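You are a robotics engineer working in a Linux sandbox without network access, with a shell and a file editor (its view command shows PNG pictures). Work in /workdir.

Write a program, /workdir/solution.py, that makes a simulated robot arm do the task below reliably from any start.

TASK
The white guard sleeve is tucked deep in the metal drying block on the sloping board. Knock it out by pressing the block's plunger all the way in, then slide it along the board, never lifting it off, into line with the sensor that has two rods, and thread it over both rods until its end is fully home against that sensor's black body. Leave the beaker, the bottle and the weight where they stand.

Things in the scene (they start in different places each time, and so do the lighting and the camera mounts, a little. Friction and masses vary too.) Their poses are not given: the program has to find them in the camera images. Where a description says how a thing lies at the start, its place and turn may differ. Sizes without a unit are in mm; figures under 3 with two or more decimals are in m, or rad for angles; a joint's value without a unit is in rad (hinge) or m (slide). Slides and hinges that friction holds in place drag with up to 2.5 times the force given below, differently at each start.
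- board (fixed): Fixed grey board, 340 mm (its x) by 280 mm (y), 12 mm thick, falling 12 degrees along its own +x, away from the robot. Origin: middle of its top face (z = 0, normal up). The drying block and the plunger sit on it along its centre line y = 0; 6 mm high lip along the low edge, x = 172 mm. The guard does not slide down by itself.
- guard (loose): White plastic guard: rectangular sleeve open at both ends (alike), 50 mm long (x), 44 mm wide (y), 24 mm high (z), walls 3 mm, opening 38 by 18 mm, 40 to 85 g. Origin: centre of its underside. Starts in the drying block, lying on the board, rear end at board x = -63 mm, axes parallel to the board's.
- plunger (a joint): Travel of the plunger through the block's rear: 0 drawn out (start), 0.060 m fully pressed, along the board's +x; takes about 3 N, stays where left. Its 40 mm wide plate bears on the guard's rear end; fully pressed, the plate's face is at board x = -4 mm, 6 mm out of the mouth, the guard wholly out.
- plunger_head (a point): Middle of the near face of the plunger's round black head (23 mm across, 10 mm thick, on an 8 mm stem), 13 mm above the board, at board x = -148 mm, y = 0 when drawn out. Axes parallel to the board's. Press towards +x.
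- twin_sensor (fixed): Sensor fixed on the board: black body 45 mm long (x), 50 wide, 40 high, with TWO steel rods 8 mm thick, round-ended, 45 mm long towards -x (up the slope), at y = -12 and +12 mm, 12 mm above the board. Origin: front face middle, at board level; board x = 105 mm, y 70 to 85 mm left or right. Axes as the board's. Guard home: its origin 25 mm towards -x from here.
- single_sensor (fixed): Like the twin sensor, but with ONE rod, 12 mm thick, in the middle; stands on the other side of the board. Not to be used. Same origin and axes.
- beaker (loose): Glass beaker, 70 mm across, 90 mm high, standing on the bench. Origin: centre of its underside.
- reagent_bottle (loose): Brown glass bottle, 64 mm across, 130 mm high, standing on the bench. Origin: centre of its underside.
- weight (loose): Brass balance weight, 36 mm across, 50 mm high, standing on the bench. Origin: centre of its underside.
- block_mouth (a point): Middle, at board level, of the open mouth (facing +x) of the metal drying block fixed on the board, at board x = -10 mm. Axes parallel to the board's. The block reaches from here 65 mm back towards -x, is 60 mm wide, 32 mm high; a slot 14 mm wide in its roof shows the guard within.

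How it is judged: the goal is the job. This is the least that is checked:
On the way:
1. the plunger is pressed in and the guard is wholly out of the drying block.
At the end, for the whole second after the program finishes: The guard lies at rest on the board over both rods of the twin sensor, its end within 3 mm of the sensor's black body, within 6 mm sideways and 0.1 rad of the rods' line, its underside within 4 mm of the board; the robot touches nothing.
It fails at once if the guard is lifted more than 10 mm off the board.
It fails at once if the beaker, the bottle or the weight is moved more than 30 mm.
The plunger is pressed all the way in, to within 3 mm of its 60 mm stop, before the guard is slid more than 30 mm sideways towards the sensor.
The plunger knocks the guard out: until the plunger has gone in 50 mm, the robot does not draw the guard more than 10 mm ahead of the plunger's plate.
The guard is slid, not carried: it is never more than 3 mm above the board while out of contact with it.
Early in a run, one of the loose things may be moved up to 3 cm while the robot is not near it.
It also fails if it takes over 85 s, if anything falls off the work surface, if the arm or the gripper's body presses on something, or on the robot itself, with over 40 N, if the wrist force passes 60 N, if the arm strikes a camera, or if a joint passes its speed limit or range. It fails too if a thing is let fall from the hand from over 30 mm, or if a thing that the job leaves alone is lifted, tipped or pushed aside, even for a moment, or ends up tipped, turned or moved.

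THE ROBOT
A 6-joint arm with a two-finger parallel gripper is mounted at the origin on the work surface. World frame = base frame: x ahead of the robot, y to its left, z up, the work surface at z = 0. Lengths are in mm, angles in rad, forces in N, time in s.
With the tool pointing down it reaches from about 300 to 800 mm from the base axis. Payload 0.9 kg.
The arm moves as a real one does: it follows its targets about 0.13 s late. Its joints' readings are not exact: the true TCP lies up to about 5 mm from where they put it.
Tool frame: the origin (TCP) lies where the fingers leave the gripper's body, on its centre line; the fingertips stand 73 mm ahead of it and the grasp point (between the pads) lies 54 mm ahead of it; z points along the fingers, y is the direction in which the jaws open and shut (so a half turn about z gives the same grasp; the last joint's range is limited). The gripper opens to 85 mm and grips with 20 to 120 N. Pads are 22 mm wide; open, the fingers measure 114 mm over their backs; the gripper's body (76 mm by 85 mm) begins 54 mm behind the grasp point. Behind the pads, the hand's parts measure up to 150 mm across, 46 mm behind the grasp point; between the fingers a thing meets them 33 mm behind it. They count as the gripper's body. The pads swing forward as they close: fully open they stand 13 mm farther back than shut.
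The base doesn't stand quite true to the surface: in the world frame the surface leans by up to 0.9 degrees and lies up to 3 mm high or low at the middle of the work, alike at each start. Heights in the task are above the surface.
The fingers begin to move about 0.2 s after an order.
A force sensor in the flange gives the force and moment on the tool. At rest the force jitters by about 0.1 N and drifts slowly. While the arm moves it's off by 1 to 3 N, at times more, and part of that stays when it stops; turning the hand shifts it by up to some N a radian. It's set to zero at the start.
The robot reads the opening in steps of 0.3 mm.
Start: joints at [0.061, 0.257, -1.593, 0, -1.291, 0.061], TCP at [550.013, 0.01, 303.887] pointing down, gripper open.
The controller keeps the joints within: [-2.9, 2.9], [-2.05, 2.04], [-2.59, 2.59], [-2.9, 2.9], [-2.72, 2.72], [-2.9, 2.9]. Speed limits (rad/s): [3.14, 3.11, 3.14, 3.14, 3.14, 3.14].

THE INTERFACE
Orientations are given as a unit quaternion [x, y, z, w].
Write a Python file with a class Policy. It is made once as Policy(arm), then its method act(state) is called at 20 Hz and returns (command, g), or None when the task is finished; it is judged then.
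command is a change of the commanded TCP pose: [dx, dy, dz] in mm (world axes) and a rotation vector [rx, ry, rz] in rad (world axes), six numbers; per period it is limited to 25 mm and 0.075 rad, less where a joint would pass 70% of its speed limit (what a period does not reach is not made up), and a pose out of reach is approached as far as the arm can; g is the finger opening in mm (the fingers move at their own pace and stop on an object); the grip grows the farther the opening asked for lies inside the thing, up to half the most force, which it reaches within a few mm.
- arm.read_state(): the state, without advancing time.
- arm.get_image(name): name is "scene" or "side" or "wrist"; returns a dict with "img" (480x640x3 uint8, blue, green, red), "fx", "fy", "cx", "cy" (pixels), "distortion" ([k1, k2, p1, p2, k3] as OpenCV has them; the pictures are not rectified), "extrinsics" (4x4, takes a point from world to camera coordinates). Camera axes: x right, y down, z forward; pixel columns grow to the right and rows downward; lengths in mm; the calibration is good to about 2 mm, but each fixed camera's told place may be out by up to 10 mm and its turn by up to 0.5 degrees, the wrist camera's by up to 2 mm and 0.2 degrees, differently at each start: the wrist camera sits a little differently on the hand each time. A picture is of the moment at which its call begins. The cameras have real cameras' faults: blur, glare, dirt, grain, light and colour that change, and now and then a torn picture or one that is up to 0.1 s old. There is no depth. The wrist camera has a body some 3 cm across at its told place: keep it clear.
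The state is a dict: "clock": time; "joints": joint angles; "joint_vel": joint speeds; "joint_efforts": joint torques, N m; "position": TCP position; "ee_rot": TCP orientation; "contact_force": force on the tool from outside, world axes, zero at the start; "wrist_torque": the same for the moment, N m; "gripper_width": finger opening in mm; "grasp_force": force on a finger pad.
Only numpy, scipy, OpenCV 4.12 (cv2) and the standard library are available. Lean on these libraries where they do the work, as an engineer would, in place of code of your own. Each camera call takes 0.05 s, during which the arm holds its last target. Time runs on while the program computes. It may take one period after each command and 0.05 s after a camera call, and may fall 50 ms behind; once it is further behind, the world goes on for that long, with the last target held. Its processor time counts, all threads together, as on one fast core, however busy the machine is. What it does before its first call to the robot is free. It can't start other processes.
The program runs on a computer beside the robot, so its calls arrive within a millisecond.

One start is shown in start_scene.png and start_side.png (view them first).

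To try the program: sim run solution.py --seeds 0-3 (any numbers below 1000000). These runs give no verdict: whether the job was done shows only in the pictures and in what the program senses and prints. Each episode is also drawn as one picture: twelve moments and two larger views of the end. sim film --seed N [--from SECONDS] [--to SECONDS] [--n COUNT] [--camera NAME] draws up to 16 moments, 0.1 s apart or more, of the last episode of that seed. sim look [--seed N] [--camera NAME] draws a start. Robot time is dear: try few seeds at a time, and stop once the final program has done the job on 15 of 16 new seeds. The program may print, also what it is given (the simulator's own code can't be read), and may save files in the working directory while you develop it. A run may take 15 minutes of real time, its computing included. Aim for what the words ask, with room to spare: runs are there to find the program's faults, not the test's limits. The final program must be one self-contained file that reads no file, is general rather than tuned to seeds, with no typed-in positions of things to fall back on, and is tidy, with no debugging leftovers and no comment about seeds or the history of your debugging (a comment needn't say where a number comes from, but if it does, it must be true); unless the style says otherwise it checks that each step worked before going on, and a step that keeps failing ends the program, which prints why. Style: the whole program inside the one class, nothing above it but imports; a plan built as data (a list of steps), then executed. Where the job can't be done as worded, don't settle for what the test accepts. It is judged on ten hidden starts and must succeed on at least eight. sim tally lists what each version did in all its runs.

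View /workdir/start_scene.png

View /workdir/start_side.png

```bash
cd /workdir; ls -la; sim --help; nproc; python3 -c "import scipy,numpy,cv2;print(scipy.__version__,numpy.__version__,cv2.__version__)"
```

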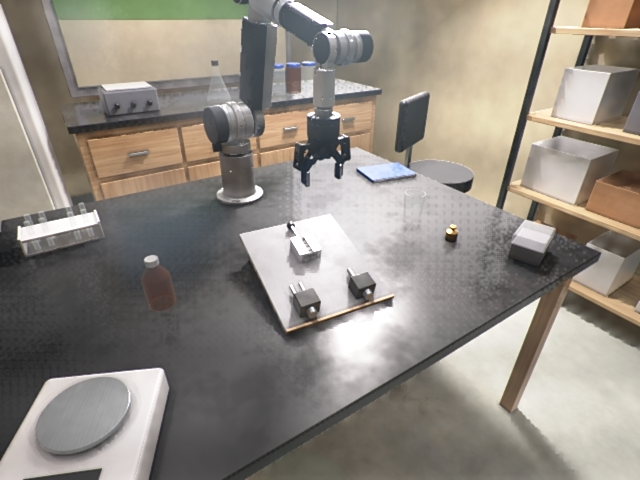

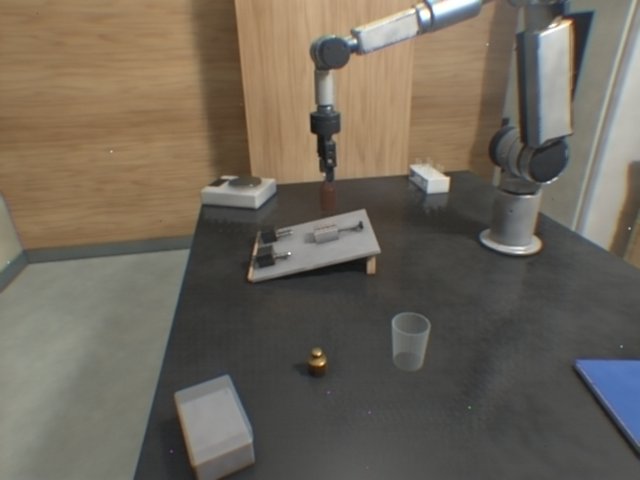

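```text
total 672
drwxr-xr-x  3 agent agent   4096 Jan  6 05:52 .
drwxr-xr-x 23 root  root    4096 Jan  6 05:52 ..
drwxr-xr-x  2 agent agent   4096 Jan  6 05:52 pics
-rw-r--r--  1 agent agent 368970 Jan  1  1970 start_scene.png
-rw-r--r--  1 agent agent 300354 Jan  1  1970 start_side.png
usage: sim [-h] {run,look,film,tally} ...

positional arguments:
  {run,look,film,tally}

options:
  -h, --help            show this help message and exit
4
1.16.1 2.3.5 4.12.0
```

```bash
cd /workdir; sim run -h; sim look -h; sim film -h; sim look --seed 0 --camera wrist; ls pics
```

```text
usage: sim run [-h] [--seeds SEEDS] [--film] program

positional arguments:
  program

options:
  -h, --help     show this help message and exit
  --seeds SEEDS
  --film
usage: sim look [-h] [--seed SEED] [--camera CAMERA]

options:
  -h, --help       show this help message and exit
  --seed SEED
  --camera CAMERA
usage: sim film [-h] [--seed SEED] [--from START] [--to STOP] [--n N]
                [--camera CAMERA]

options:
  -h, --help       show this help message and exit
  --seed SEED
  --from START
  --to STOP
  --n N
  --camera CAMERA
picture: /workdir/pics/look_1.png
look_1.png
```

View /workdir/pics/look_1.png

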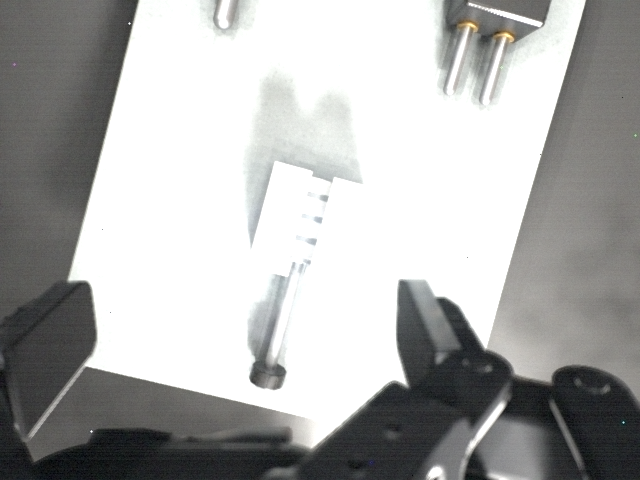

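```bash
cd /workdir; mkdir -p data; cat > probe.py <<'E'
import numpy as np, pickle, time, os
from scipy.spatial.transform import Rotation as R
class Policy:
    def __init__(s, arm):
        s.arm=arm; s.k=0; s.rec=[]
        s.tag=str(time.time_ns())
    def snap(s,names):
        for n in names:
            st=s.arm.read_state(); im=s.arm.get_image(n); s.rec.append((n,st,im))
    def act(s,st):
        s.k+=1
        if s.k==1:
            s.snap(['scene','side','wrist']); np.set_printoptions(precision=3,suppress=True)
            print(st)
            for n,_,im in s.rec: print(n,{k:v for k,v in im.items() if k!='img'}, np.linalg.inv(im['extrinsics'])[:3,3])
        if s.k<=20: return [1.5,0,5,0,0,0],85
        if s.k<32: return [0]*6,85
        s.snap(['wrist'])
        n=len(os.listdir('data'))
        pickle.dump(s.rec,open('data/p%02d.pkl'%n,'wb'))
        return None
E
sim run probe.py --seeds 0-3; ls data pics
```

```text
seed 0: ran (3.05 s)
  peaks (forces smoothed over 0.04 s; joint_speed as a share of its limit): {'wrist_N': 0.86, 'joint_speed': 0.09}
  printed:
    {'clock': 0.0, 'joints': array([ 0.061,  0.258, -1.594,  0.   , -1.291,  0.061]), 'joint_vel': array([ 0.001, -0.   , -0.002, -0.001, -0.001, -0.   ]), 'joint_efforts': array([  0.062, -20.279,  12.952,  -0.576,   0.026,   0.002]), 'position': array([549.787,   0.008, 303.347]), 'ee_rot': array([ 1.   , -0.   , -0.001, -0.   ]), 'contact_force': array([0., 0., 0.]), 'wrist_torque': array([-0., -0.,  0.]), 'grasp_force': 0.0, 'gripper_width': 85.37400000000001}
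    scene {'fx': 390.7, 'fy': 390.15, 'cx': 324.14, 'cy': 242.49, 'distortion': array([-0.055,  0.062, -0.001,  0.001, -0.021]), 'extrinsics': array([[   0.573,    0.819,   -0.006, -320.742],
           [   0.43 ,   -0.307,   -0.849, -165.807],
           [  -0.697,    0.484,   -0.528, 1487.18 ],
           [   0.   ,    0.   ,    0.   ,    1.   ]])} [1292.307 -508.361  643.105]
    side {'fx': 423.28, 'fy': 423.28, 'cx': 319.5, 'cy': 239.5, 'distortion': array([-0.05,  0.06,  0.  ,  0.  ,  0.  ]), 'extrinsics': array([[  -0.987,    0.161,    0.031,  560.821],
           [   0.038,    0.411,   -0.911,   53.4  ],
           [  -0.159,   -0.898,   -0.411, 1259.96 ],
           [   0.   ,    0.   ,    0.   ,    1.   ]])} [ 751.619 1018.84   549.459]
    wrist {'fx': 492.4, 'fy': 492.4, 'cx': 318.6, 'cy': 200.5, 'distortion': array([ 0.16, -0.22,  0.  ,  0.  ,  0.  ]), 'extrinsics': array([[ -0.   ,  -1.   ,   0.   , -20.314],
           [ -0.965,   0.   ,   0.261, 496.347],
           [ -0.261,   0.   ,  -0.965, 521.436],
           [  0.   ,   0.   ,   0.   ,   1.   ]])} [615.385 -20.545 373.561]
seed 1: ran (3.05 s)
  peaks (forces smoothed over 0.04 s; joint_speed as a share of its limit): {'wrist_N': 0.86, 'joint_speed': 0.09}
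  printed:
    {'clock': 0.0, 'joints': array([ 0.061,  0.258, -1.594,  0.   , -1.291,  0.061]), 'joint_vel': array([-0.   ,  0.   , -0.001, -0.   ,  0.002,  0.001]), 'joint_efforts': array([  0.063, -20.286,  12.955,  -0.575,   0.032,   0.005]), 'position': array([549.783,   0.011, 303.338]), 'ee_rot': array([ 1.   , -0.   , -0.001,  0.   ]), 'contact_force': array([0., 0., 0.]), 'wrist_torque': array([0.005, 0.004, 0.002]), 'grasp_force': 0.0, 'gripper_width': 85.37400000000001}
    scene {'fx': 390.7, 'fy': 390.15, 'cx': 324.14, 'cy': 242.49, 'distortion': array([-0.055,  0.062, -0.001,  0.001, -0.021]), 'extrinsics': array([[   0.59 ,    0.808,   -0.   , -337.073],
           [   0.404,   -0.295,   -0.866, -159.362],
           [  -0.699,    0.51 ,   -0.5  , 1477.317],
           [   0.   ,    0.   ,    0.   ,    1.   ]])} [1296.401 -528.835  600.966]
    side {'fx': 423.28, 'fy': 423.28, 'cx': 319.5, 'cy': 239.5, 'distortion': array([-0.05,  0.06,  0.  ,  0.  ,  0.  ]), 'extrinsics': array([[  -0.983,    0.184,   -0.01 ,  554.369],
           [   0.086,    0.409,   -0.908,   25.584],
           [  -0.163,   -0.894,   -0.418, 1281.351],
           [   0.   ,    0.   ,    0.   ,    1.   ]])} [ 751.449 1032.833  564.285]
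    wrist {'fx': 492.4, 'fy': 492.4, 'cx': 318.6, 'cy': 200.5, 'distortion': array([ 0.16, -0.22,  0.  ,  0.  ,  0.  ]), 'extrinsics': array([[ -0.   ,  -1.   ,   0.   , -20.314],
           [ -0.965,   0.   ,   0.261, 496.347],
           [ -0.261,   0.   ,  -0.965, 521.437],
           [  0.   ,   0.   ,   0.   ,   1.   ]])} [615.385 -20.546 373.562]
seed 2: ran (3.05 s)
  peaks (forces smoothed over 0.04 s; joint_speed as a share of its limit): {'wrist_N': 0.86, 'joint_speed': 0.09}
  printed:
    {'clock': 0.0, 'joints': array([ 0.061,  0.258, -1.594,  0.   , -1.291,  0.061]), 'joint_vel': array([-0.   , -0.001,  0.   ,  0.   ,  0.001, -0.001]), 'joint_efforts': array([  0.062, -20.291,  12.952,  -0.576,   0.026,  -0.004]), 'position': array([549.783,   0.019, 303.34 ]), 'ee_rot': array([ 1.   , -0.   , -0.001,  0.   ]), 'contact_force': array([0., 0., 0.]), 'wrist_torque': array([-0.   ,  0.001,  0.001]), 'grasp_force': 0.0, 'gripper_width': 85.37400000000001}
    scene {'fx': 390.7, 'fy': 390.15, 'cx': 324.14, 'cy': 242.49, 'distortion': array([-0.055,  0.062, -0.001,  0.001, -0.021]), 'extrinsics': array([[   0.565,    0.824,   -0.028, -311.573],
           [   0.421,   -0.317,   -0.85 , -178.413],
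           [  -0.71 ,    0.469,   -0.526, 1492.272],
           [   0.   ,    0.   ,    0.   ,    1.   ]])} [1310.147 -499.08   624.675]
    side {'fx': 423.28, 'fy': 423.28, 'cx': 319.5, 'cy': 239.5, 'distortion': array([-0.05,  0.06,  0.  ,  0.  ,  0.  ]), 'extrinsics': array([[  -0.989,    0.148,    0.011,  580.561],
           [   0.054,    0.43 ,   -0.901,   41.549],
           [  -0.138,   -0.891,   -0.433, 1283.287],
           [   0.   ,    0.   ,    0.   ,    1.   ]])} [ 749.059 1039.351  586.74 ]
    wrist {'fx': 492.4, 'fy': 492.4, 'cx': 318.6, 'cy': 200.5, 'distortion': array([ 0.16, -0.22,  0.  ,  0.  ,  0.  ]), 'extrinsics': array([[ -0.   ,  -1.   ,   0.   , -20.316],
           [ -0.965,   0.   ,   0.261, 496.345],
           [ -0.261,   0.   ,  -0.965, 521.439],
           [  0.   ,   0.   ,   0.   ,   1.   ]])} [615.384 -20.547 373.564]
seed 3: ran (3.05 s)
  peaks (forces smoothed over 0.04 s; joint_speed as a share of its limit): {'wrist_N': 0.86, 'joint_speed': 0.09}
  printed:
    {'clock': 0.0, 'joints': array([ 0.061,  0.258, -1.594,  0.   , -1.291,  0.061]), 'joint_vel': array([-0.001,  0.001, -0.   ,  0.001, -0.   , -0.001]), 'joint_efforts': array([  0.057, -20.299,  12.951,  -0.57 ,   0.029,  -0.001]), 'position': array([549.785,   0.014, 303.337]), 'ee_rot': array([ 1.   , -0.   , -0.001,  0.   ]), 'contact_force': array([0., 0., 0.]), 'wrist_torque': array([-0.004,  0.001,  0.003]), 'grasp_force': 0.0, 'gripper_width': 85.37400000000001}
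    scene {'fx': 390.7, 'fy': 390.15, 'cx': 324.14, 'cy': 242.49, 'distortion': array([-0.055,  0.062, -0.001,  0.001, -0.021]), 'extrinsics': array([[   0.568,    0.823,   -0.016, -312.216],
           [   0.427,   -0.312,   -0.849, -188.858],
           [  -0.703,    0.475,   -0.529, 1496.937],
           [   0.   ,    0.   ,    0.   ,    1.   ]])} [1310.688 -513.609  626.313]
    side {'fx': 423.28, 'fy': 423.28, 'cx': 319.5, 'cy': 239.5, 'distortion': array([-0.05,  0.06,  0.  ,  0.  ,  0.  ]), 'extrinsics': array([[  -0.987,    0.161,    0.015,  545.03 ],
           [   0.048,    0.382,   -0.923,   73.869],
           [  -0.154,   -0.91 ,   -0.385, 1277.523],
           [   0.   ,    0.   ,    0.   ,    1.   ]])} [ 731.103 1046.543  552.101]
    wrist {'fx': 492.4, 'fy': 492.4, 'cx': 318.6, 'cy': 200.5, 'distortion': array([ 0.16, -0.22,  0.  ,  0.  ,  0.  ]), 'extrinsics': array([[ -0.   ,  -1.   ,   0.   , -20.315],
           [ -0.965,   0.   ,   0.261, 496.347],
           [ -0.261,   0.   ,  -0.965, 521.437],
           [  0.   ,   0.   ,   0.   ,   1.   ]])} [615.385 -20.546 373.562]
seed 0 drawn, picture: /workdir/pics/film_4_0.png
seed 1 drawn, picture: /workdir/pics/film_4_1.png
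seed 2 drawn, picture: /workdir/pics/film_4_2.png
seed 3 drawn, picture: /workdir/pics/film_4_3.png
4 run
data:
p00.pkl
p01.pkl
p02.pkl
p03.pkl

pics:
film_4_0.png
film_4_1.png
film_4_2.png
film_4_3.png
look_1.png
```

```bash
cd /workdir; cat > mont.py <<'E'
import pickle,sys,cv2,numpy as np
rows=[]
for f in sys.argv[1:]:
    r=pickle.load(open(f,'rb'))
    ims=[im['img'] for n,_,im in r]
    a=cv2.resize(ims[0][160:380,180:473],(640,480),interpolation=cv2.INTER_CUBIC)
    b=cv2.resize(ims[1][150:330,190:430],(640,480),interpolation=cv2.INTER_CUBIC)
    rows.append(np.hstack([a,b,ims[3]]))
cv2.imwrite('pics/m.png',np.vstack(rows))
E
python3 mont.py data/p0*.pkl
```

View /workdir/pics/m.png

View /workdir/pics/film_4_0.png

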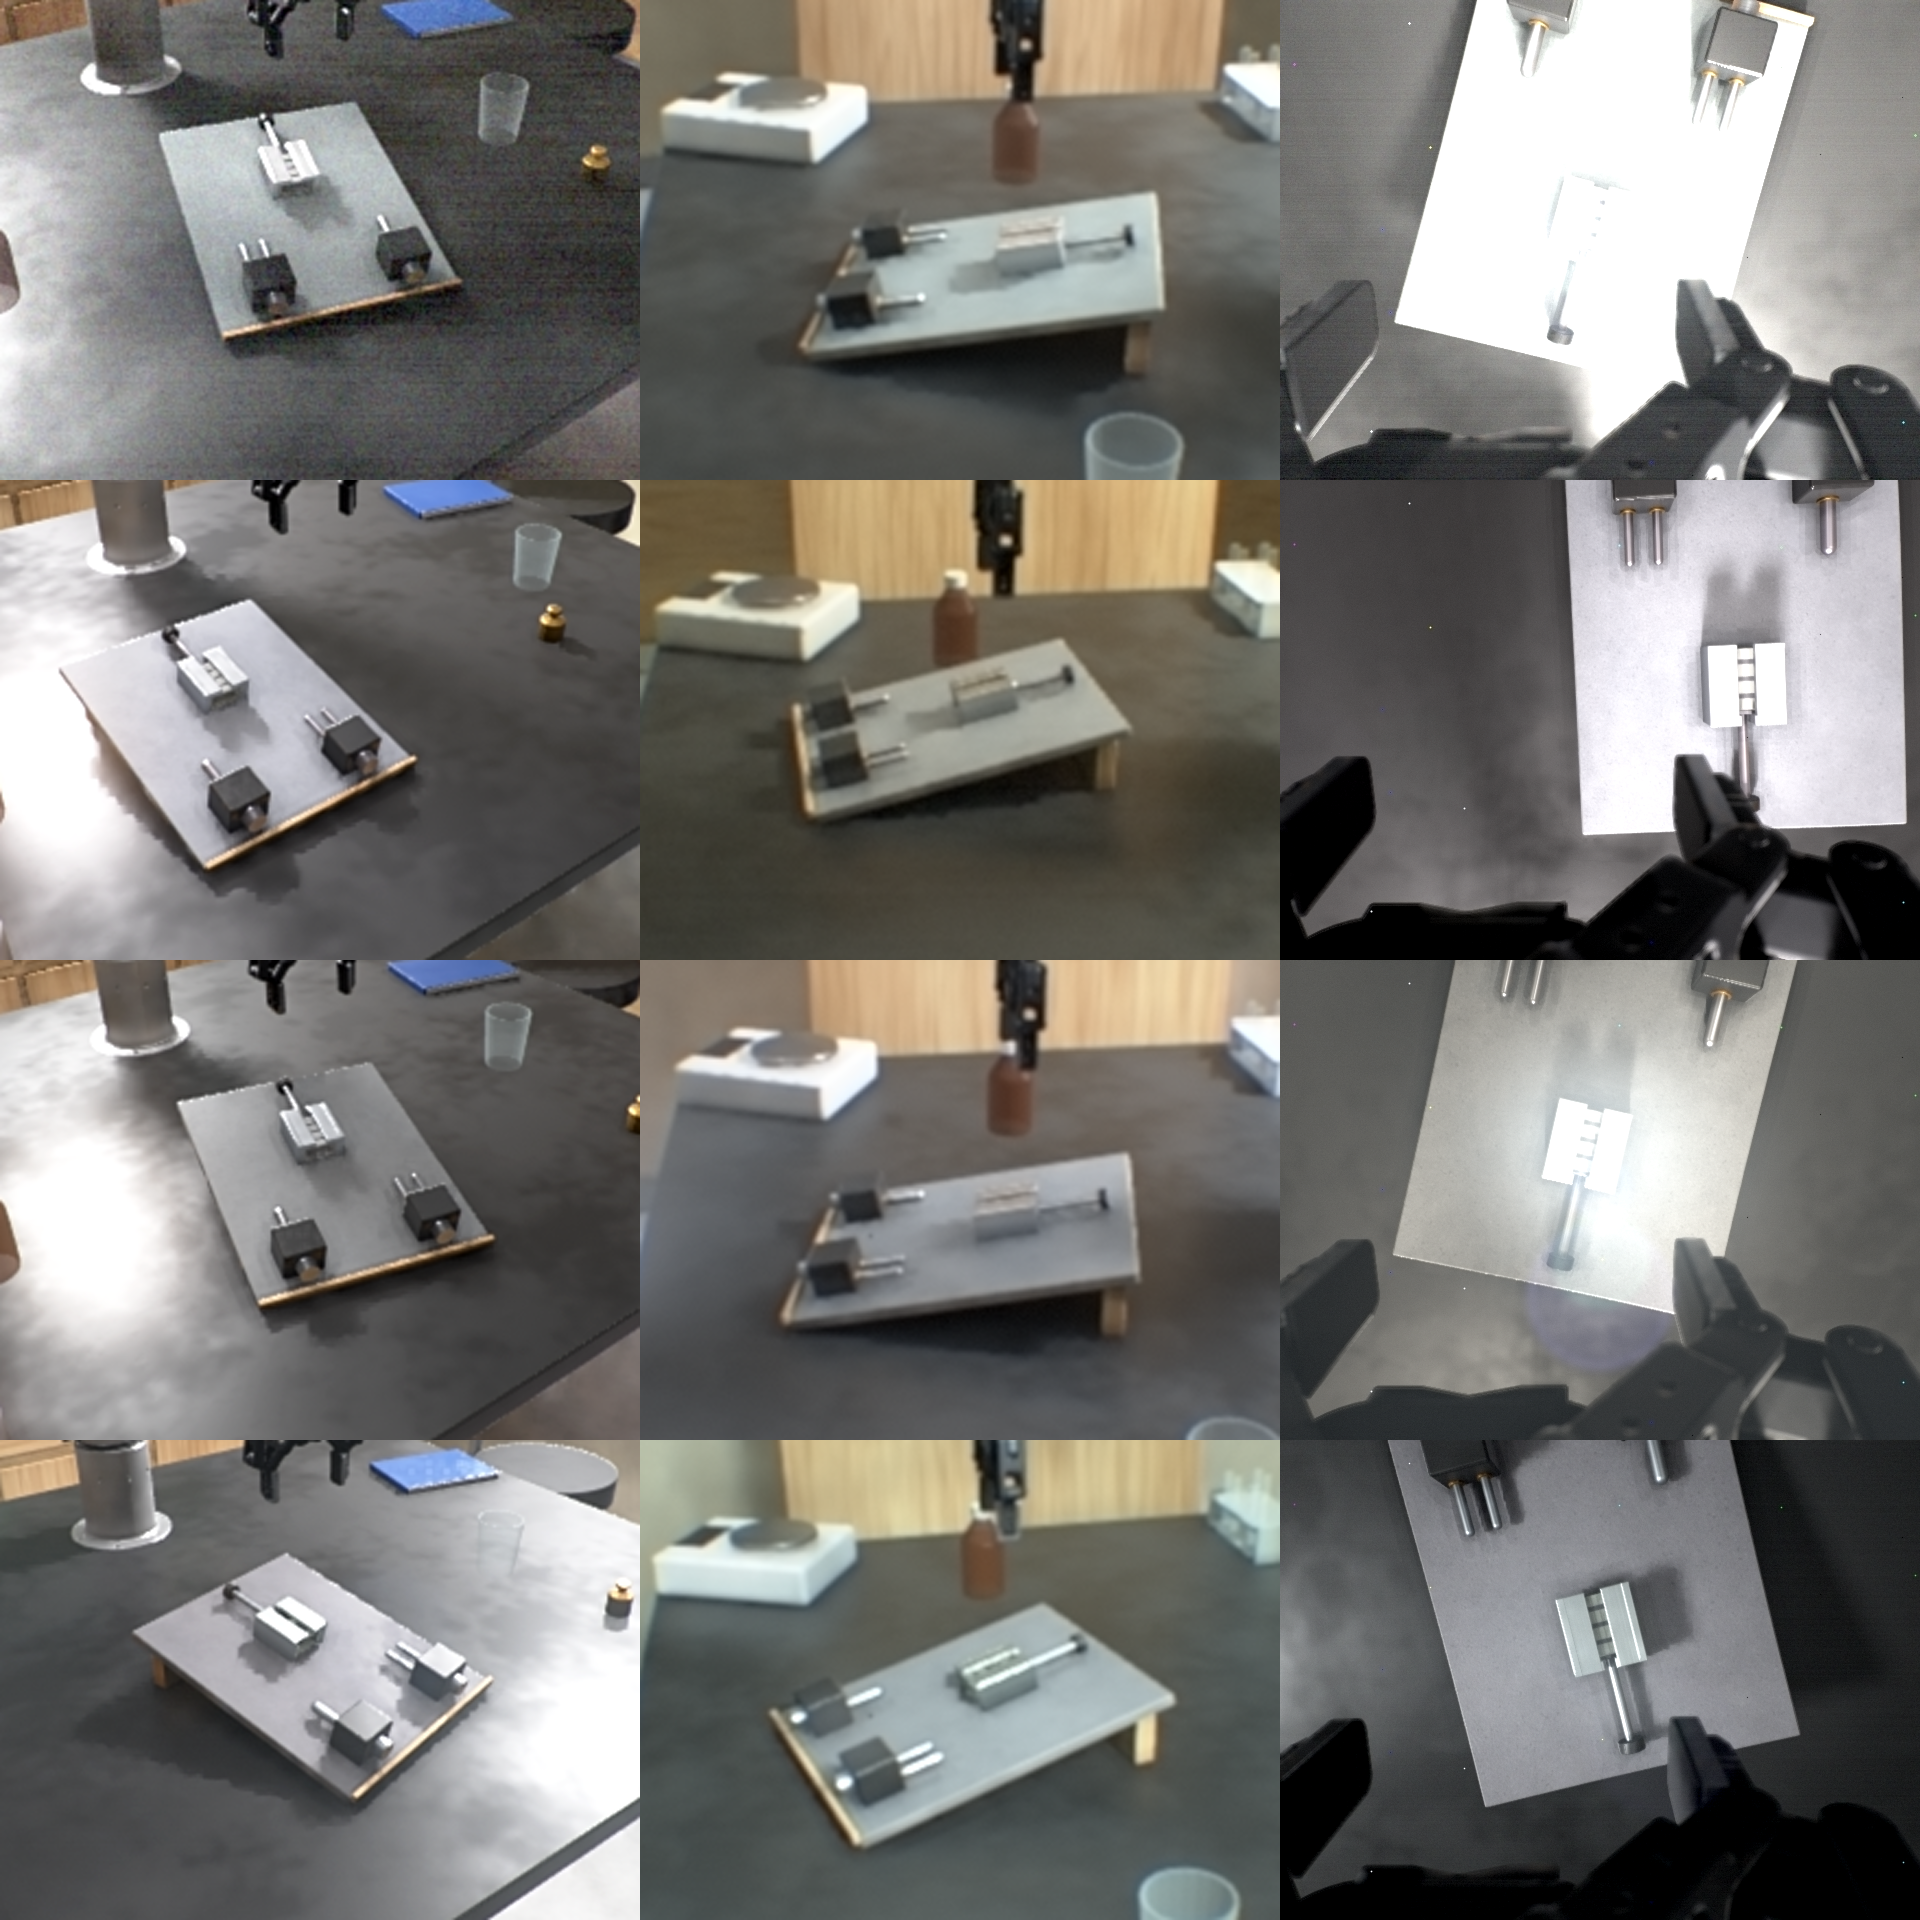

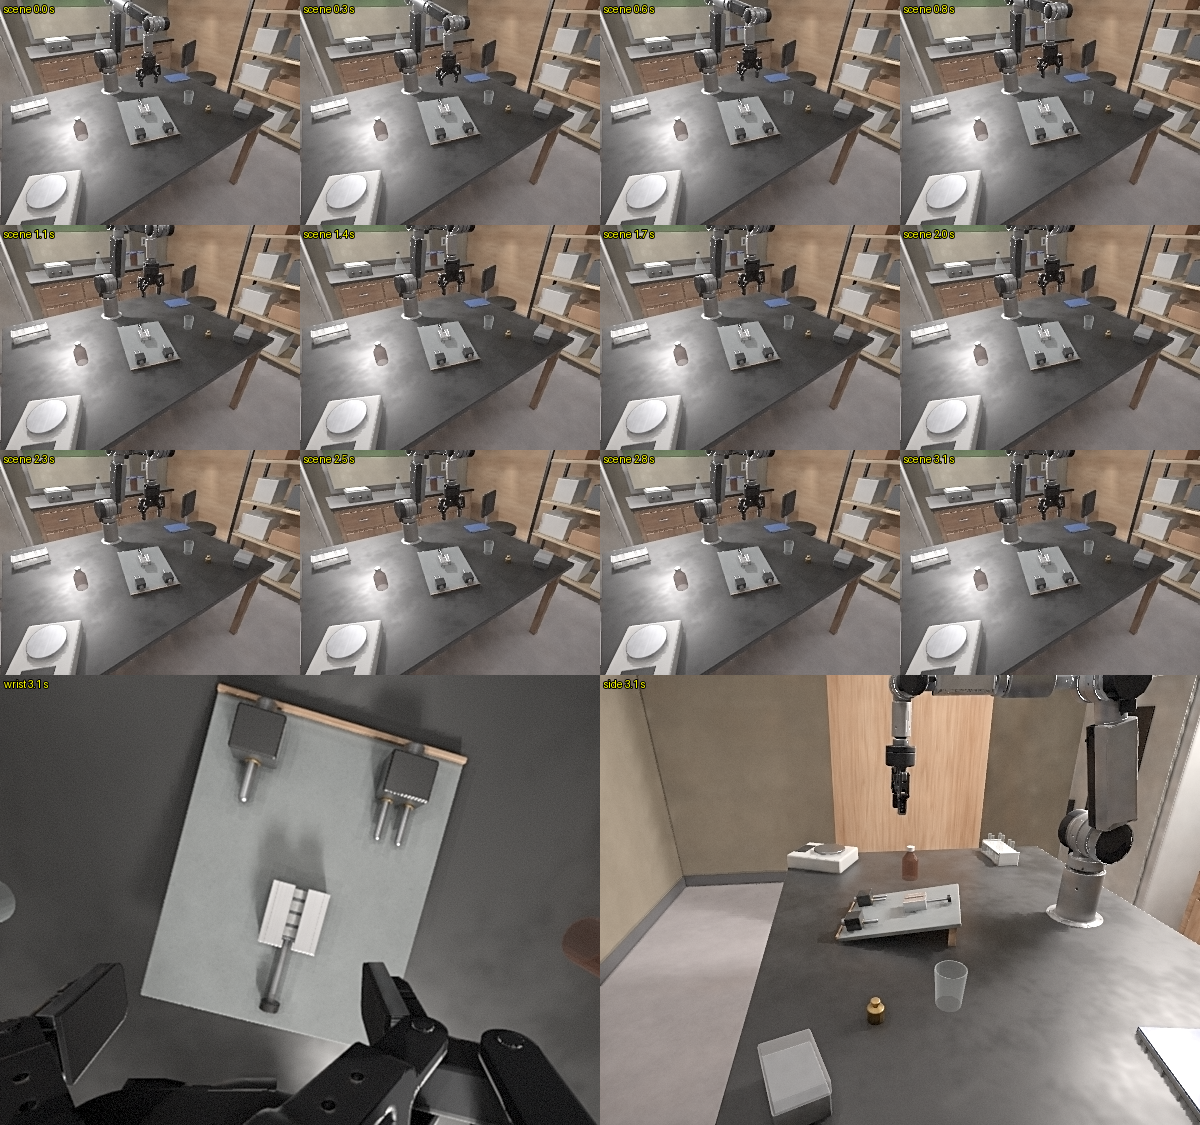

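```bash
cd /workdir; cat > vis.py <<'E'
import cv2, numpy as np
from scipy.optimize import least_squares
from scipy.ndimage import map_coordinates
from scipy.spatial.transform import Rotation
class V:
    SLOPE=np.radians(12)
    CORNERS=np.array([[-170,-140,0],[170,-140,0],[170,140,0],[-170,140,0.]])
    @staticmethod
    def view(shot):
        K=np.array([[shot['fx'],0,shot['cx']],[0,shot['fy'],shot['cy']],[0,0,1.]])
        img=cv2.undistort(shot['img'],K,np.asarray(shot['distortion'],float))
        img=cv2.medianBlur(img,3)
        return dict(img=img,grey=cv2.cvtColor(img,cv2.COLOR_BGR2GRAY),P=K@np.asarray(shot['extrinsics'])[:3],eye=np.linalg.inv(shot['extrinsics'])[:3,3])
    @staticmethod
    def project(v,p):
        h=p@v['P'][:,:3].T+v['P'][:,3]
        return h[...,:2]/np.maximum(h[...,2:],1.)
    @classmethod
    def frame(c,q):
        return Rotation.from_euler('ZYX',[q[3],c.SLOPE+q[4],q[5]]).as_matrix(),np.asarray(q[:3])
    @classmethod
    def search(c,views):
        z=170*np.sin(c.SLOPE)+12*np.cos(c.SLOPE)
        fields=[]
        for v in views:
            g=cv2.GaussianBlur(v['grey'],(0,0),1.5)
            e=cv2.Canny(g,20,45,L2gradient=True)>0
            a=np.arctan2(cv2.Sobel(g,cv2.CV_32F,0,1),cv2.Sobel(g,cv2.CV_32F,1,0))
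            reach=20*np.linalg.norm(v['P'][0,:3])/np.linalg.norm(v['eye']-[550,0,0])
            f=[]
            for k in range(12):
                m=e&(np.abs(np.sin(a-k*np.pi/12))<0.22)
                d=cv2.distanceTransform((~m).astype(np.uint8),cv2.DIST_L2,3)
                f.append(np.pad(np.maximum(0,1-d/reach),1))
            fields.append(np.array(f))
        def score(xy,yaw):
            R,_=c.frame([0,0,0,yaw,0,0])
            pts=(np.c_[xy,np.full(len(xy),z)][:,None]+c.CORNERS@R.T)
            s=0
            for v,f in zip(views,fields):
                a=c.project(v,pts).astype(np.float32); d=np.roll(a,-1,1)-a
                k=np.round(np.arctan2(d[...,0],-d[...,1])*12/np.pi).astype(int)%12
                t=np.linspace(.05,.95,10,dtype=np.float32)
                u=np.clip(a[...,0,None]+d[...,0,None]*t+1.5,0,641).astype(int)
                w=np.clip(a[...,1,None]+d[...,1,None]*t+1.5,0,481).astype(int)
                s=s+f[k[...,None],w,u].mean((1,2))
            return s/len(views)
        xy=np.mgrid[380:800:10,-260:261:10].reshape(2,-1).T
        yaws=np.arange(-.8,.81,.05)
        S=np.array([score(xy,y) for y in yaws])
        i,j=np.unravel_index(S.argmax(),S.shape)
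        far=np.linalg.norm(xy-xy[j],axis=1)>40
        return np.array([*xy[j],z,yaws[i],0,0]),S.max(),S[:,far].max()
E
cat > t1.py <<'E'
import pickle,glob,time
from vis import *
rows=[]
for f in sorted(glob.glob('data/p0*.pkl')):
    r=pickle.load(open(f,'rb')); t=time.process_time()
    vs=[V.view(x[2]) for x in r]
    q,s,s2=V.search(vs[:3]); print(q.round(2),s,s2,time.process_time()-t)
    R,o=V.frame(q); ims=[]
    for v in vs:
        im=v['img'].copy(); cv2.polylines(im,[V.project(v,V.CORNERS@R.T+o).round().astype(np.int32)],True,(0,0,255)); ims.append(im)
    rows.append(np.hstack(ims))
cv2.imwrite('pics/m.png',cv2.resize(np.vstack(rows),None,fx=.75,fy=.75,interpolation=cv2.INTER_AREA))
E
python3 t1.py
```

View /workdir/pics/m.png

```text
[ 5.500e+02 -2.000e+01  4.708e+01 -3.000e-01  0.000e+00  0.000e+00] 0.6757391569437322 0.5209894642056877 1.643887065
[ 5.800e+02 -1.400e+02  4.708e+01  5.000e-02  0.000e+00  0.000e+00] 0.642074081071251 0.4192653552606715 0.9227501990000002
[ 5.900e+02 -2.000e+01  4.708e+01 -2.500e-01  0.000e+00  0.000e+00] 0.6336467490488427 0.45077176120221346 1.6031666730000005
[ 5.900e+02 -1.000e+01  4.708e+01  2.500e-01  0.000e+00  0.000e+00] 0.7330552931377233 0.47127636114313903 0.5914169970000005
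```

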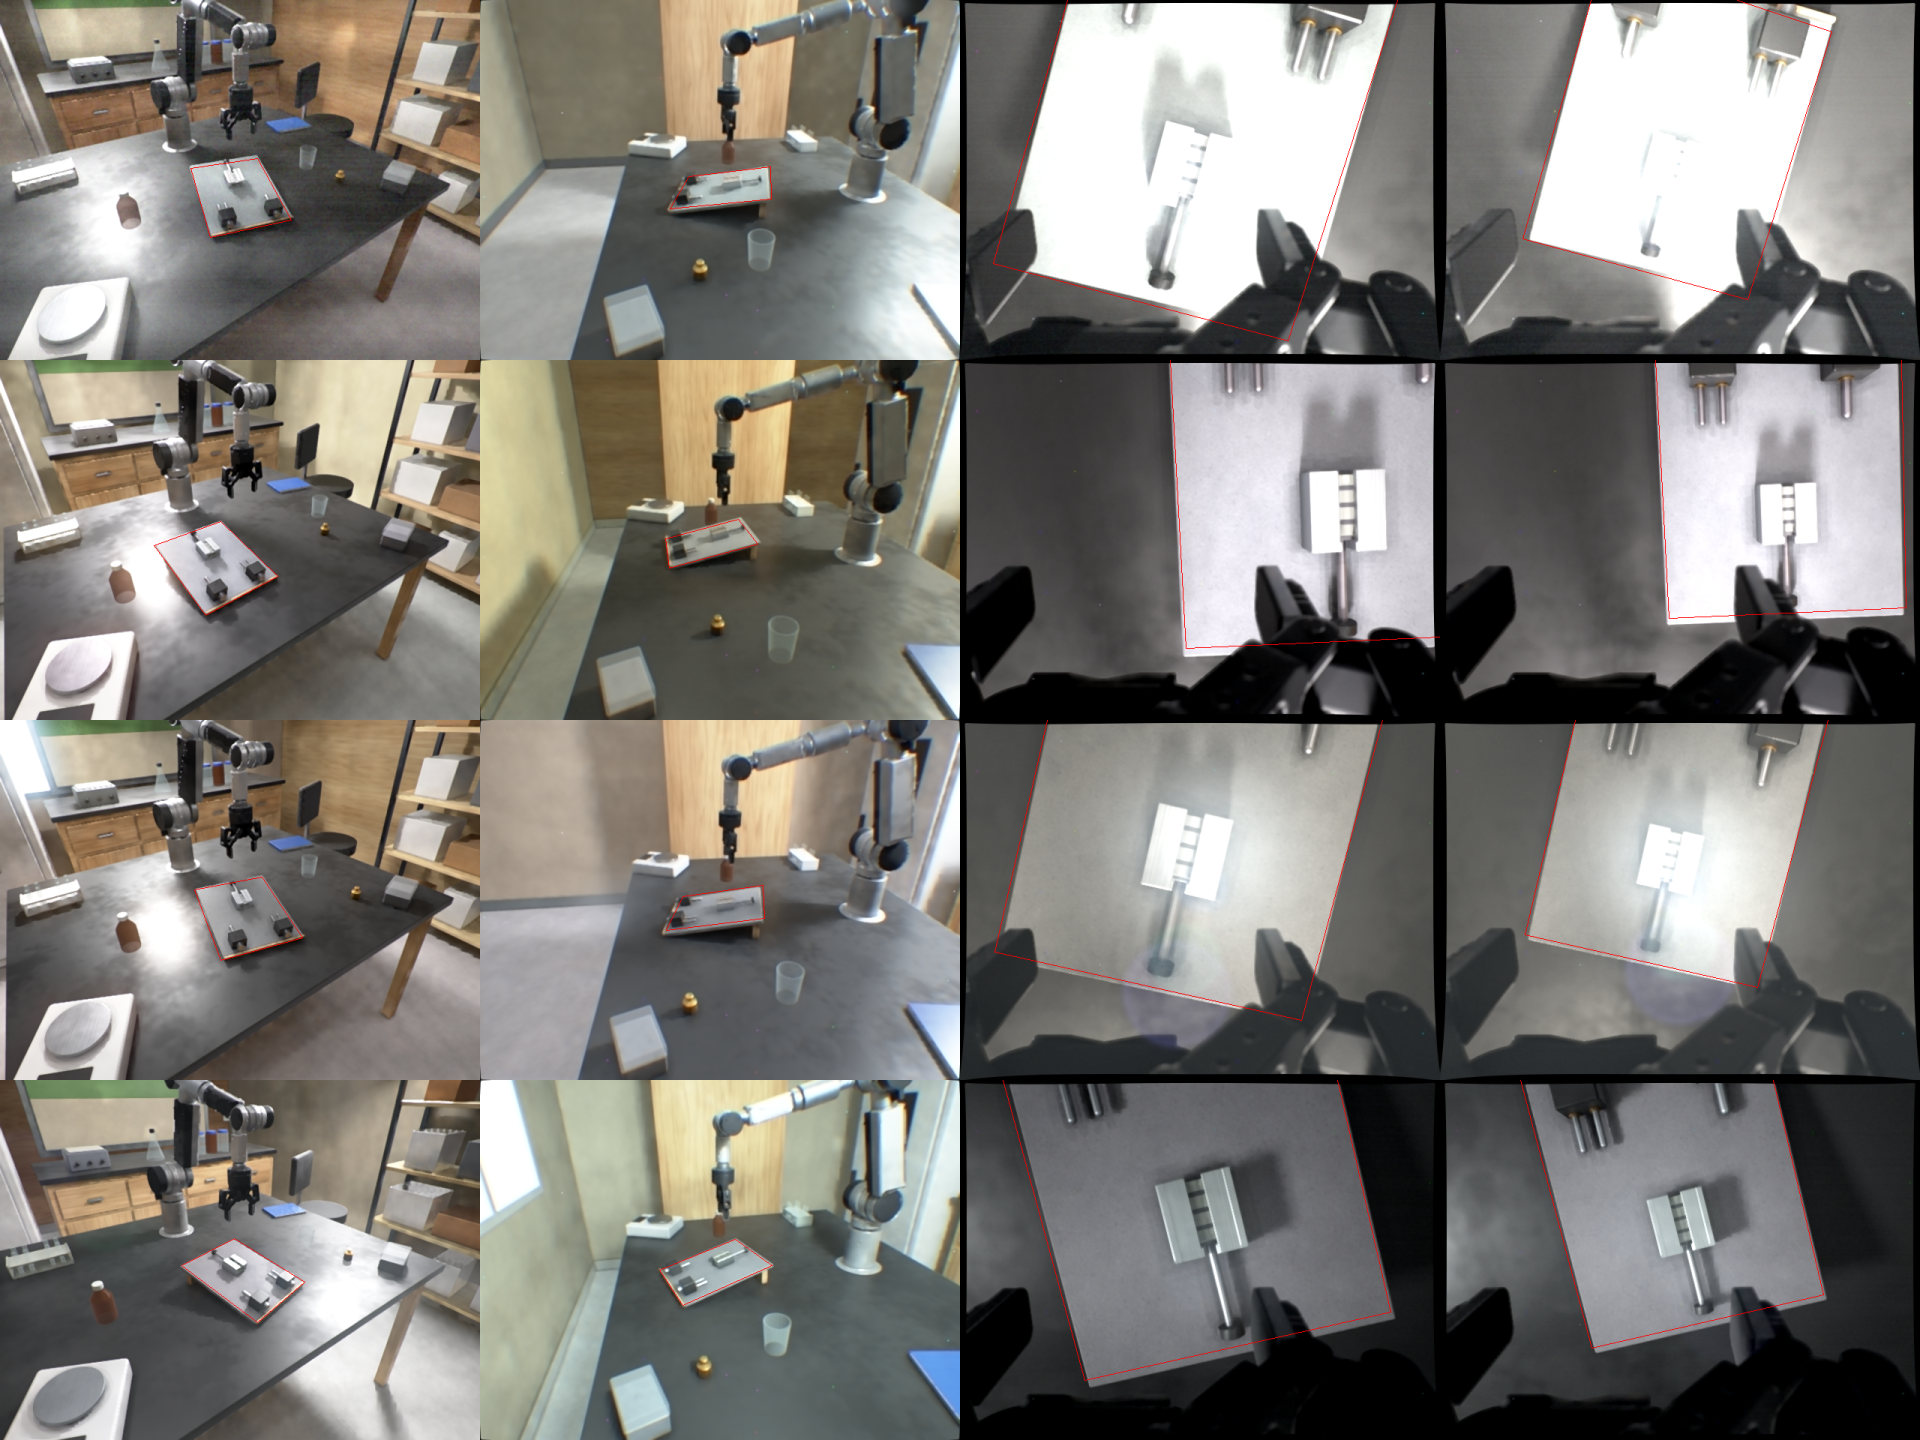

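```bash
cd /workdir; cat > explore.py <<'E'
import pickle, os
exec(open('/workdir/vis.py').read())
class Policy(V):
    def __init__(s,arm):
        s.arm=arm; s.g=85; s.rec=[]; s.log=[]; s.gen=s.run(); s.ph=''; s.cmd=np.zeros(3)
    def act(s,st):
        s.st=st
        try: c=next(s.gen)
        except StopIteration:
            pickle.dump(dict(rec=s.rec,log=s.log,q=s.q),open('data/e%02d.pkl'%len([f for f in os.listdir('data') if f[0]=='e']),'wb')); return None
        s.cmd=s.cmd+c[:3]; s.log.append((s.ph,st,s.cmd.copy()))
        return c,s.g
    def look(s,n='wrist'):
        st=s.arm.read_state(); im=s.arm.get_image(n); s.rec.append((s.ph+n,st,im)); return s.view(im)
    def wait(s,n):
        for _ in range(n): yield np.zeros(6)
    def go(s,p,R,v=200):
        d=p-s.st['position']; r=(Rotation.from_matrix(R)*Rotation.from_quat(s.st['ee_rot']).inv()).as_rotvec()
        n=int(max(np.linalg.norm(d)/v,np.linalg.norm(r)/.6,.3)*20*1.5)
        for k in np.diff((1-np.cos(np.linspace(0,np.pi,n+1)))/2): yield np.r_[d,r]*k
        yield from s.wait(8)
        print(s.ph,'err',(s.st['position']-p).round(2),s.st['clock'],s.st['joints'].round(2))
    def gob(s,p,v=200):
        R,o=s.frame(s.q); yield from s.go(o+R@p,R@np.diag([1,-1,-1]),v)
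    def refine(s,views):
        t=np.linspace(.04,.96,24)[:,None]; C=s.CORNERS
        pts=np.vstack([C[i]+(C[(i+1)%4]-C[i])*t for i in (0,2,3)]); out=np.repeat([[0,-1,0],[0,1,0],[-1,0,0.]],24,0); tan=np.cross(out,[0,0,1])
        q=s.q.copy(); z0=47.1
        for reach in (22,8,4):
            obs=[]; R,o=s.frame(q)
            for v in views:
                a=s.project(v,pts@R.T+o); T=s.project(v,(pts+tan)@R.T+o)-a; T/=np.linalg.norm(T,axis=1)[:,None]
                N=T[:,::-1]*[1,-1]; N*=np.sign(((s.project(v,(pts+out)@R.T+o)-a)*N).sum(1))[:,None]
                k=np.arange(-reach-2,reach+2.1,.5)
                G=a[:,None,None]+k[:,None,None]*N[:,None,None]+np.arange(-4,5)[:,None]*T[:,None,None]
                pr=map_coordinates(v['grey'].astype(np.float32),[G[...,1],G[...,0]],order=1).mean(2)
                g=pr[:,:-6]-pr[:,6:]; e=a+N*k[3:-3][g.argmax(1)][:,None]
                ok=(g.max(1)>10)&(a[:,0]>20)&(a[:,0]<620)&(a[:,1]>15)&((a[:,1]<270)|((a[:,0]>110)&(a[:,0]<385)&(a[:,1]<385)))
                obs.append((v,pts[ok],e[ok],N[ok]))
            def res(q):
                R,o=s.frame(q)
                return np.concatenate([((s.project(v,p@R.T+o)-e)*N).sum(1) for v,p,e,N in obs]+[[(q[2]-z0)/8,q[4]/.005,q[5]/.005]])
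            f=least_squares(res,q,loss='cauchy',f_scale=reach/4,x_scale=[1,1,1,.005,.005,.005]); q=f.x
        print('fit',q.round(3),len(f.fun),np.median(abs(f.fun))); return q
    def creep(s,d,dist,v,F):
        R,o=s.frame(s.q); d=R@d; f0=s.st['contact_force'].copy()
        for _ in range(int(dist/v*20)):
            if -(s.st['contact_force']-f0)@d>F: break
            yield np.r_[d*v/20,0,0,0]
        yield from s.wait(8)
        print(s.ph,'at',(R.T@(s.st['position']-o)).round(2),(R.T@(s.st['contact_force']-f0)).round(1))
    def run(s):
        yield np.zeros(6)
        vs=[s.look(n) for n in ('scene','side','wrist')]
        s.q,_,_=s.search(vs); yield np.zeros(6)
        R,o=s.frame(s.q); s.ph='over'
        p=o+R@[50,20,0]; p[2]=390
        yield from s.go(p,Rotation.from_euler('z',s.q[3]).as_matrix()@np.diag([1,-1,-1]))
        b=s.look(); s.refine([vs[2]]); s.q=s.refine([b]); yield np.zeros(6)
        s.ph='close'; yield from s.gob([30,20,200]); c=s.look(); s.refine([c]); s.q=s.refine([b,c,vs[2]]); yield np.zeros(6)
        s.ph='touch'; s.g=0
        yield from s.gob([20,0,73+15]); s.look()
        yield from s.creep([0,0,-1],25,8,6)
        s.ph='up'
        yield from s.gob([20,0,73+50])
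        yield from s.gob([-168,0,73+50]); s.look()
        yield from s.gob([-168,0,73+7],80); s.look()
        s.ph='press'; yield from s.creep([1,0,0],62,25,20); s.look()
        s.ph='press2'; yield from s.creep([1,0,0],15,6,12)
        s.ph='back'; yield from s.gob([-108,0,73+7]); s.g=85
        yield from s.gob([-108,0,73+60])
        s.ph='guard'; yield from s.gob([10,0,73+70]); s.look()
        yield from s.gob([20,0,73+5],80); s.look()
        s.ph='grip'; s.g=40; yield from s.wait(30); s.look()
        s.ph='down'; yield from s.creep([0,0,-1],3,2,8); s.look()
E
sim run explore.py --seeds 0-2
```

```text
seed 0: ran (26.6 s, 0.55 s of it while the program computed)
  peaks (forces smoothed over 0.04 s; joint_speed as a share of its limit): {'wrist_N': 22.95, 'joint_speed': 0.2}
  printed:
    over err [-0.03  0.37  0.66] 1.95 [ 0.03  0.35 -1.29  0.   -1.5   0.33]
    fit [ 5.54694e+02 -2.45670e+01  4.68840e+01 -2.70000e-01  1.30000e-02
     -0.00000e+00] 33 0.09873653221003341
    fit [ 5.56864e+02 -2.43370e+01  4.70940e+01 -2.70000e-01  1.20000e-02
      0.00000e+00] 50 0.05136984402363258
    close err [ 0.33 -0.28  0.02] 3.6 [-0.01  0.63 -1.24  0.06 -1.49  0.25]
    fit [ 5.56146e+02 -2.47680e+01  4.70120e+01 -2.71000e-01  1.20000e-02
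      0.00000e+00] 23 0.12707915079813742
    fit [ 5.54754e+02 -2.32380e+01  4.74250e+01 -2.69000e-01  1.20000e-02
     -1.60000e-02] 93 0.28721934813270317
    touch err [0.19 0.14 0.42] 4.95 [-0.01  0.65 -1.46  0.04 -1.25  0.24]
    touch at [20.08 -0.59 73.28] [-4.6  0.4 11.4]
    up err [-0.56  1.49 -2.04] 8.3 [-0.01  0.63 -1.42  0.04 -1.32  0.24]
    up err [ 0.31 -1.04  0.25] 10.1 [ 0.08  0.19 -1.92  0.06 -1.25  0.32]
    up err [-0.04  0.25  0.16] 11.35 [ 0.09  0.23 -1.98  0.07 -1.15  0.32]
    press at [-107.49    0.63   79.51] [-6.5  1.5  1.9]
    press2 at [-95.93   0.62  79.43] [-14.1   1.9   8.4]
    back err [ 3.74 -1.67 -0.4 ] 18.0 [ 0.04  0.37 -1.83  0.06 -1.15  0.29]
    back err [-0.55  1.14  0.06] 18.85 [ 0.04  0.32 -1.76  0.05 -1.27  0.29]
    guard err [ 0.21 -0.92  0.73] 20.1 [-0.02  0.59 -1.42  0.04 -1.35  0.24]
    guard err [ 0.2  -0.18 -0.43] 21.75 [-0.01  0.66 -1.47  0.04 -1.23  0.24]
    down at [20.58  0.12 77.75] [-4.7 -2.2  2.4]
seed 1: ran (26.66 s, 0.56 s of it while the program computed)
  peaks (forces smoothed over 0.04 s; joint_speed as a share of its limit): {'wrist_N': 21.89, 'joint_speed': 0.22}
  printed:
    over err [-0.04 -0.28  0.94] 2.1083 [ 0.09  0.43 -1.18  0.   -1.53 -0.16]
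    fit [ 5.82988e+02 -1.38900e+01  4.61280e+01  2.52000e-01  1.30000e-02
     -0.00000e+00] 41 0.06787361716495706
    fit [ 5.78202e+02 -1.55190e+01  4.70900e+01  2.52000e-01  8.00000e-03
     -0.00000e+00] 41 0.06652374781877524
    close err [ 0.04  0.13 -0.17] 3.7583 [ 0.1   0.65 -1.21 -0.03 -1.5  -0.15]
    fit [ 5.80708e+02 -1.51950e+01  4.70000e+01  2.52000e-01  1.60000e-02
      0.00000e+00] 25 0.13835810311648183
    fit [ 5.83018e+02 -1.40750e+01  4.62720e+01  2.50000e-01  1.20000e-02
     -3.00000e-03] 102 0.45845587110641645
    touch err [ 0.29  0.25 -0.03] 5.1083 [ 0.06  0.71 -1.38 -0.05 -1.28 -0.17]
    touch at [2.014e+01 2.000e-02 7.360e+01] [-3.5  2.3 10.6]
    up err [-0.53 -0.93 -1.97] 8.4083 [ 0.06  0.68 -1.34 -0.05 -1.34 -0.17]
    up err [0.27 1.02 0.16] 10.2083 [-0.    0.25 -1.86 -0.06 -1.25 -0.23]
    up err [-0.05 -0.22  0.18] 11.4583 [-0.01  0.29 -1.92 -0.06 -1.15 -0.22]
    press at [-108.28   -1.44   79.39] [-6.4  0.5  2. ]
    press2 at [-97.24  -1.53  79.29] [-14.   -1.    8.1]
    back err [ 4.23  2.84 -0.45] 18.0083 [ 0.02  0.43 -1.76 -0.05 -1.16 -0.2 ]
    back err [-0.57 -0.53  0.06] 18.8583 [ 0.02  0.38 -1.7  -0.05 -1.28 -0.2 ]
    guard err [ 0.29 -0.16  0.94] 20.1083 [ 0.06  0.65 -1.33 -0.05 -1.38 -0.17]
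    guard err [ 0.11  0.57 -0.66] 21.8083 [ 0.06  0.71 -1.39 -0.05 -1.26 -0.17]
    down at [20.94  0.23 77.59] [-3.8 -0.7  1.8]
seed 2: ran (26.36 s, 0.31 s of it while the program computed)
  peaks (forces smoothed over 0.04 s; joint_speed as a share of its limit): {'wrist_N': 19.81, 'joint_speed': 0.23}
  printed:
    over err [-0.04  0.34  0.9 ] 1.9083 [ 0.03  0.45 -1.15  0.   -1.54  0.28]
    fit [ 5.85634e+02 -1.93120e+01  4.55550e+01 -2.31000e-01  6.00000e-03
     -2.00000e-03] 44 0.06349533351965922
    fit [ 5.77851e+02 -1.73430e+01  4.70830e+01 -2.30000e-01  1.40000e-02
     -0.00000e+00] 41 0.08387142784542194
    close err [ 0.26 -0.22 -0.18] 3.5583 [ 0.01  0.68 -1.15  0.05 -1.52  0.23]
    fit [ 5.81884e+02 -1.83840e+01  4.69740e+01 -2.31000e-01  1.10000e-02
      0.00000e+00] 25 0.1413691366245079
    fit [ 5.85946e+02 -1.91440e+01  4.56160e+01 -2.31000e-01  9.00000e-03
     -4.00000e-03] 103 0.3533566005358027
    touch err [0.2  0.11 0.14] 4.8583 [-0.01  0.71 -1.35  0.05 -1.29  0.2 ]
    touch at [20.09 -0.67 74.58] [-5.4 -0.4 11.6]
    up err [-0.59  1.6  -2.31] 8.0583 [-0.01  0.69 -1.31  0.05 -1.35  0.21]
    up err [ 0.33 -1.09  0.33] 9.8583 [ 0.07  0.25 -1.84  0.06 -1.25  0.27]
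    up err [-0.06  0.25  0.14] 11.1083 [ 0.08  0.29 -1.9   0.07 -1.16  0.27]
    press at [-107.47    0.89   79.34] [-4.5  3.1 -1.5]
    press2 at [-96.01   0.93  79.25] [-14.2   2.    8.5]
    back err [ 3.5  -1.97 -0.2 ] 17.7083 [ 0.04  0.43 -1.75  0.06 -1.17  0.24]
    back err [-0.49  1.48  0.09] 18.5583 [ 0.04  0.38 -1.68  0.06 -1.29  0.25]
    guard err [ 0.21 -1.06  0.88] 19.8083 [-0.01  0.66 -1.31  0.05 -1.39  0.21]
    guard err [ 0.16 -0.08 -0.63] 21.5083 [-0.01  0.72 -1.37  0.05 -1.27  0.2 ]
    down at [20.75  0.12 77.51] [-4.  -1.7  2.5]
seed 0 drawn, picture: /workdir/pics/film_7_0.png
seed 1 drawn, picture: /workdir/pics/film_7_1.png
seed 2 drawn, picture: /workdir/pics/film_7_2.png
3 run
```

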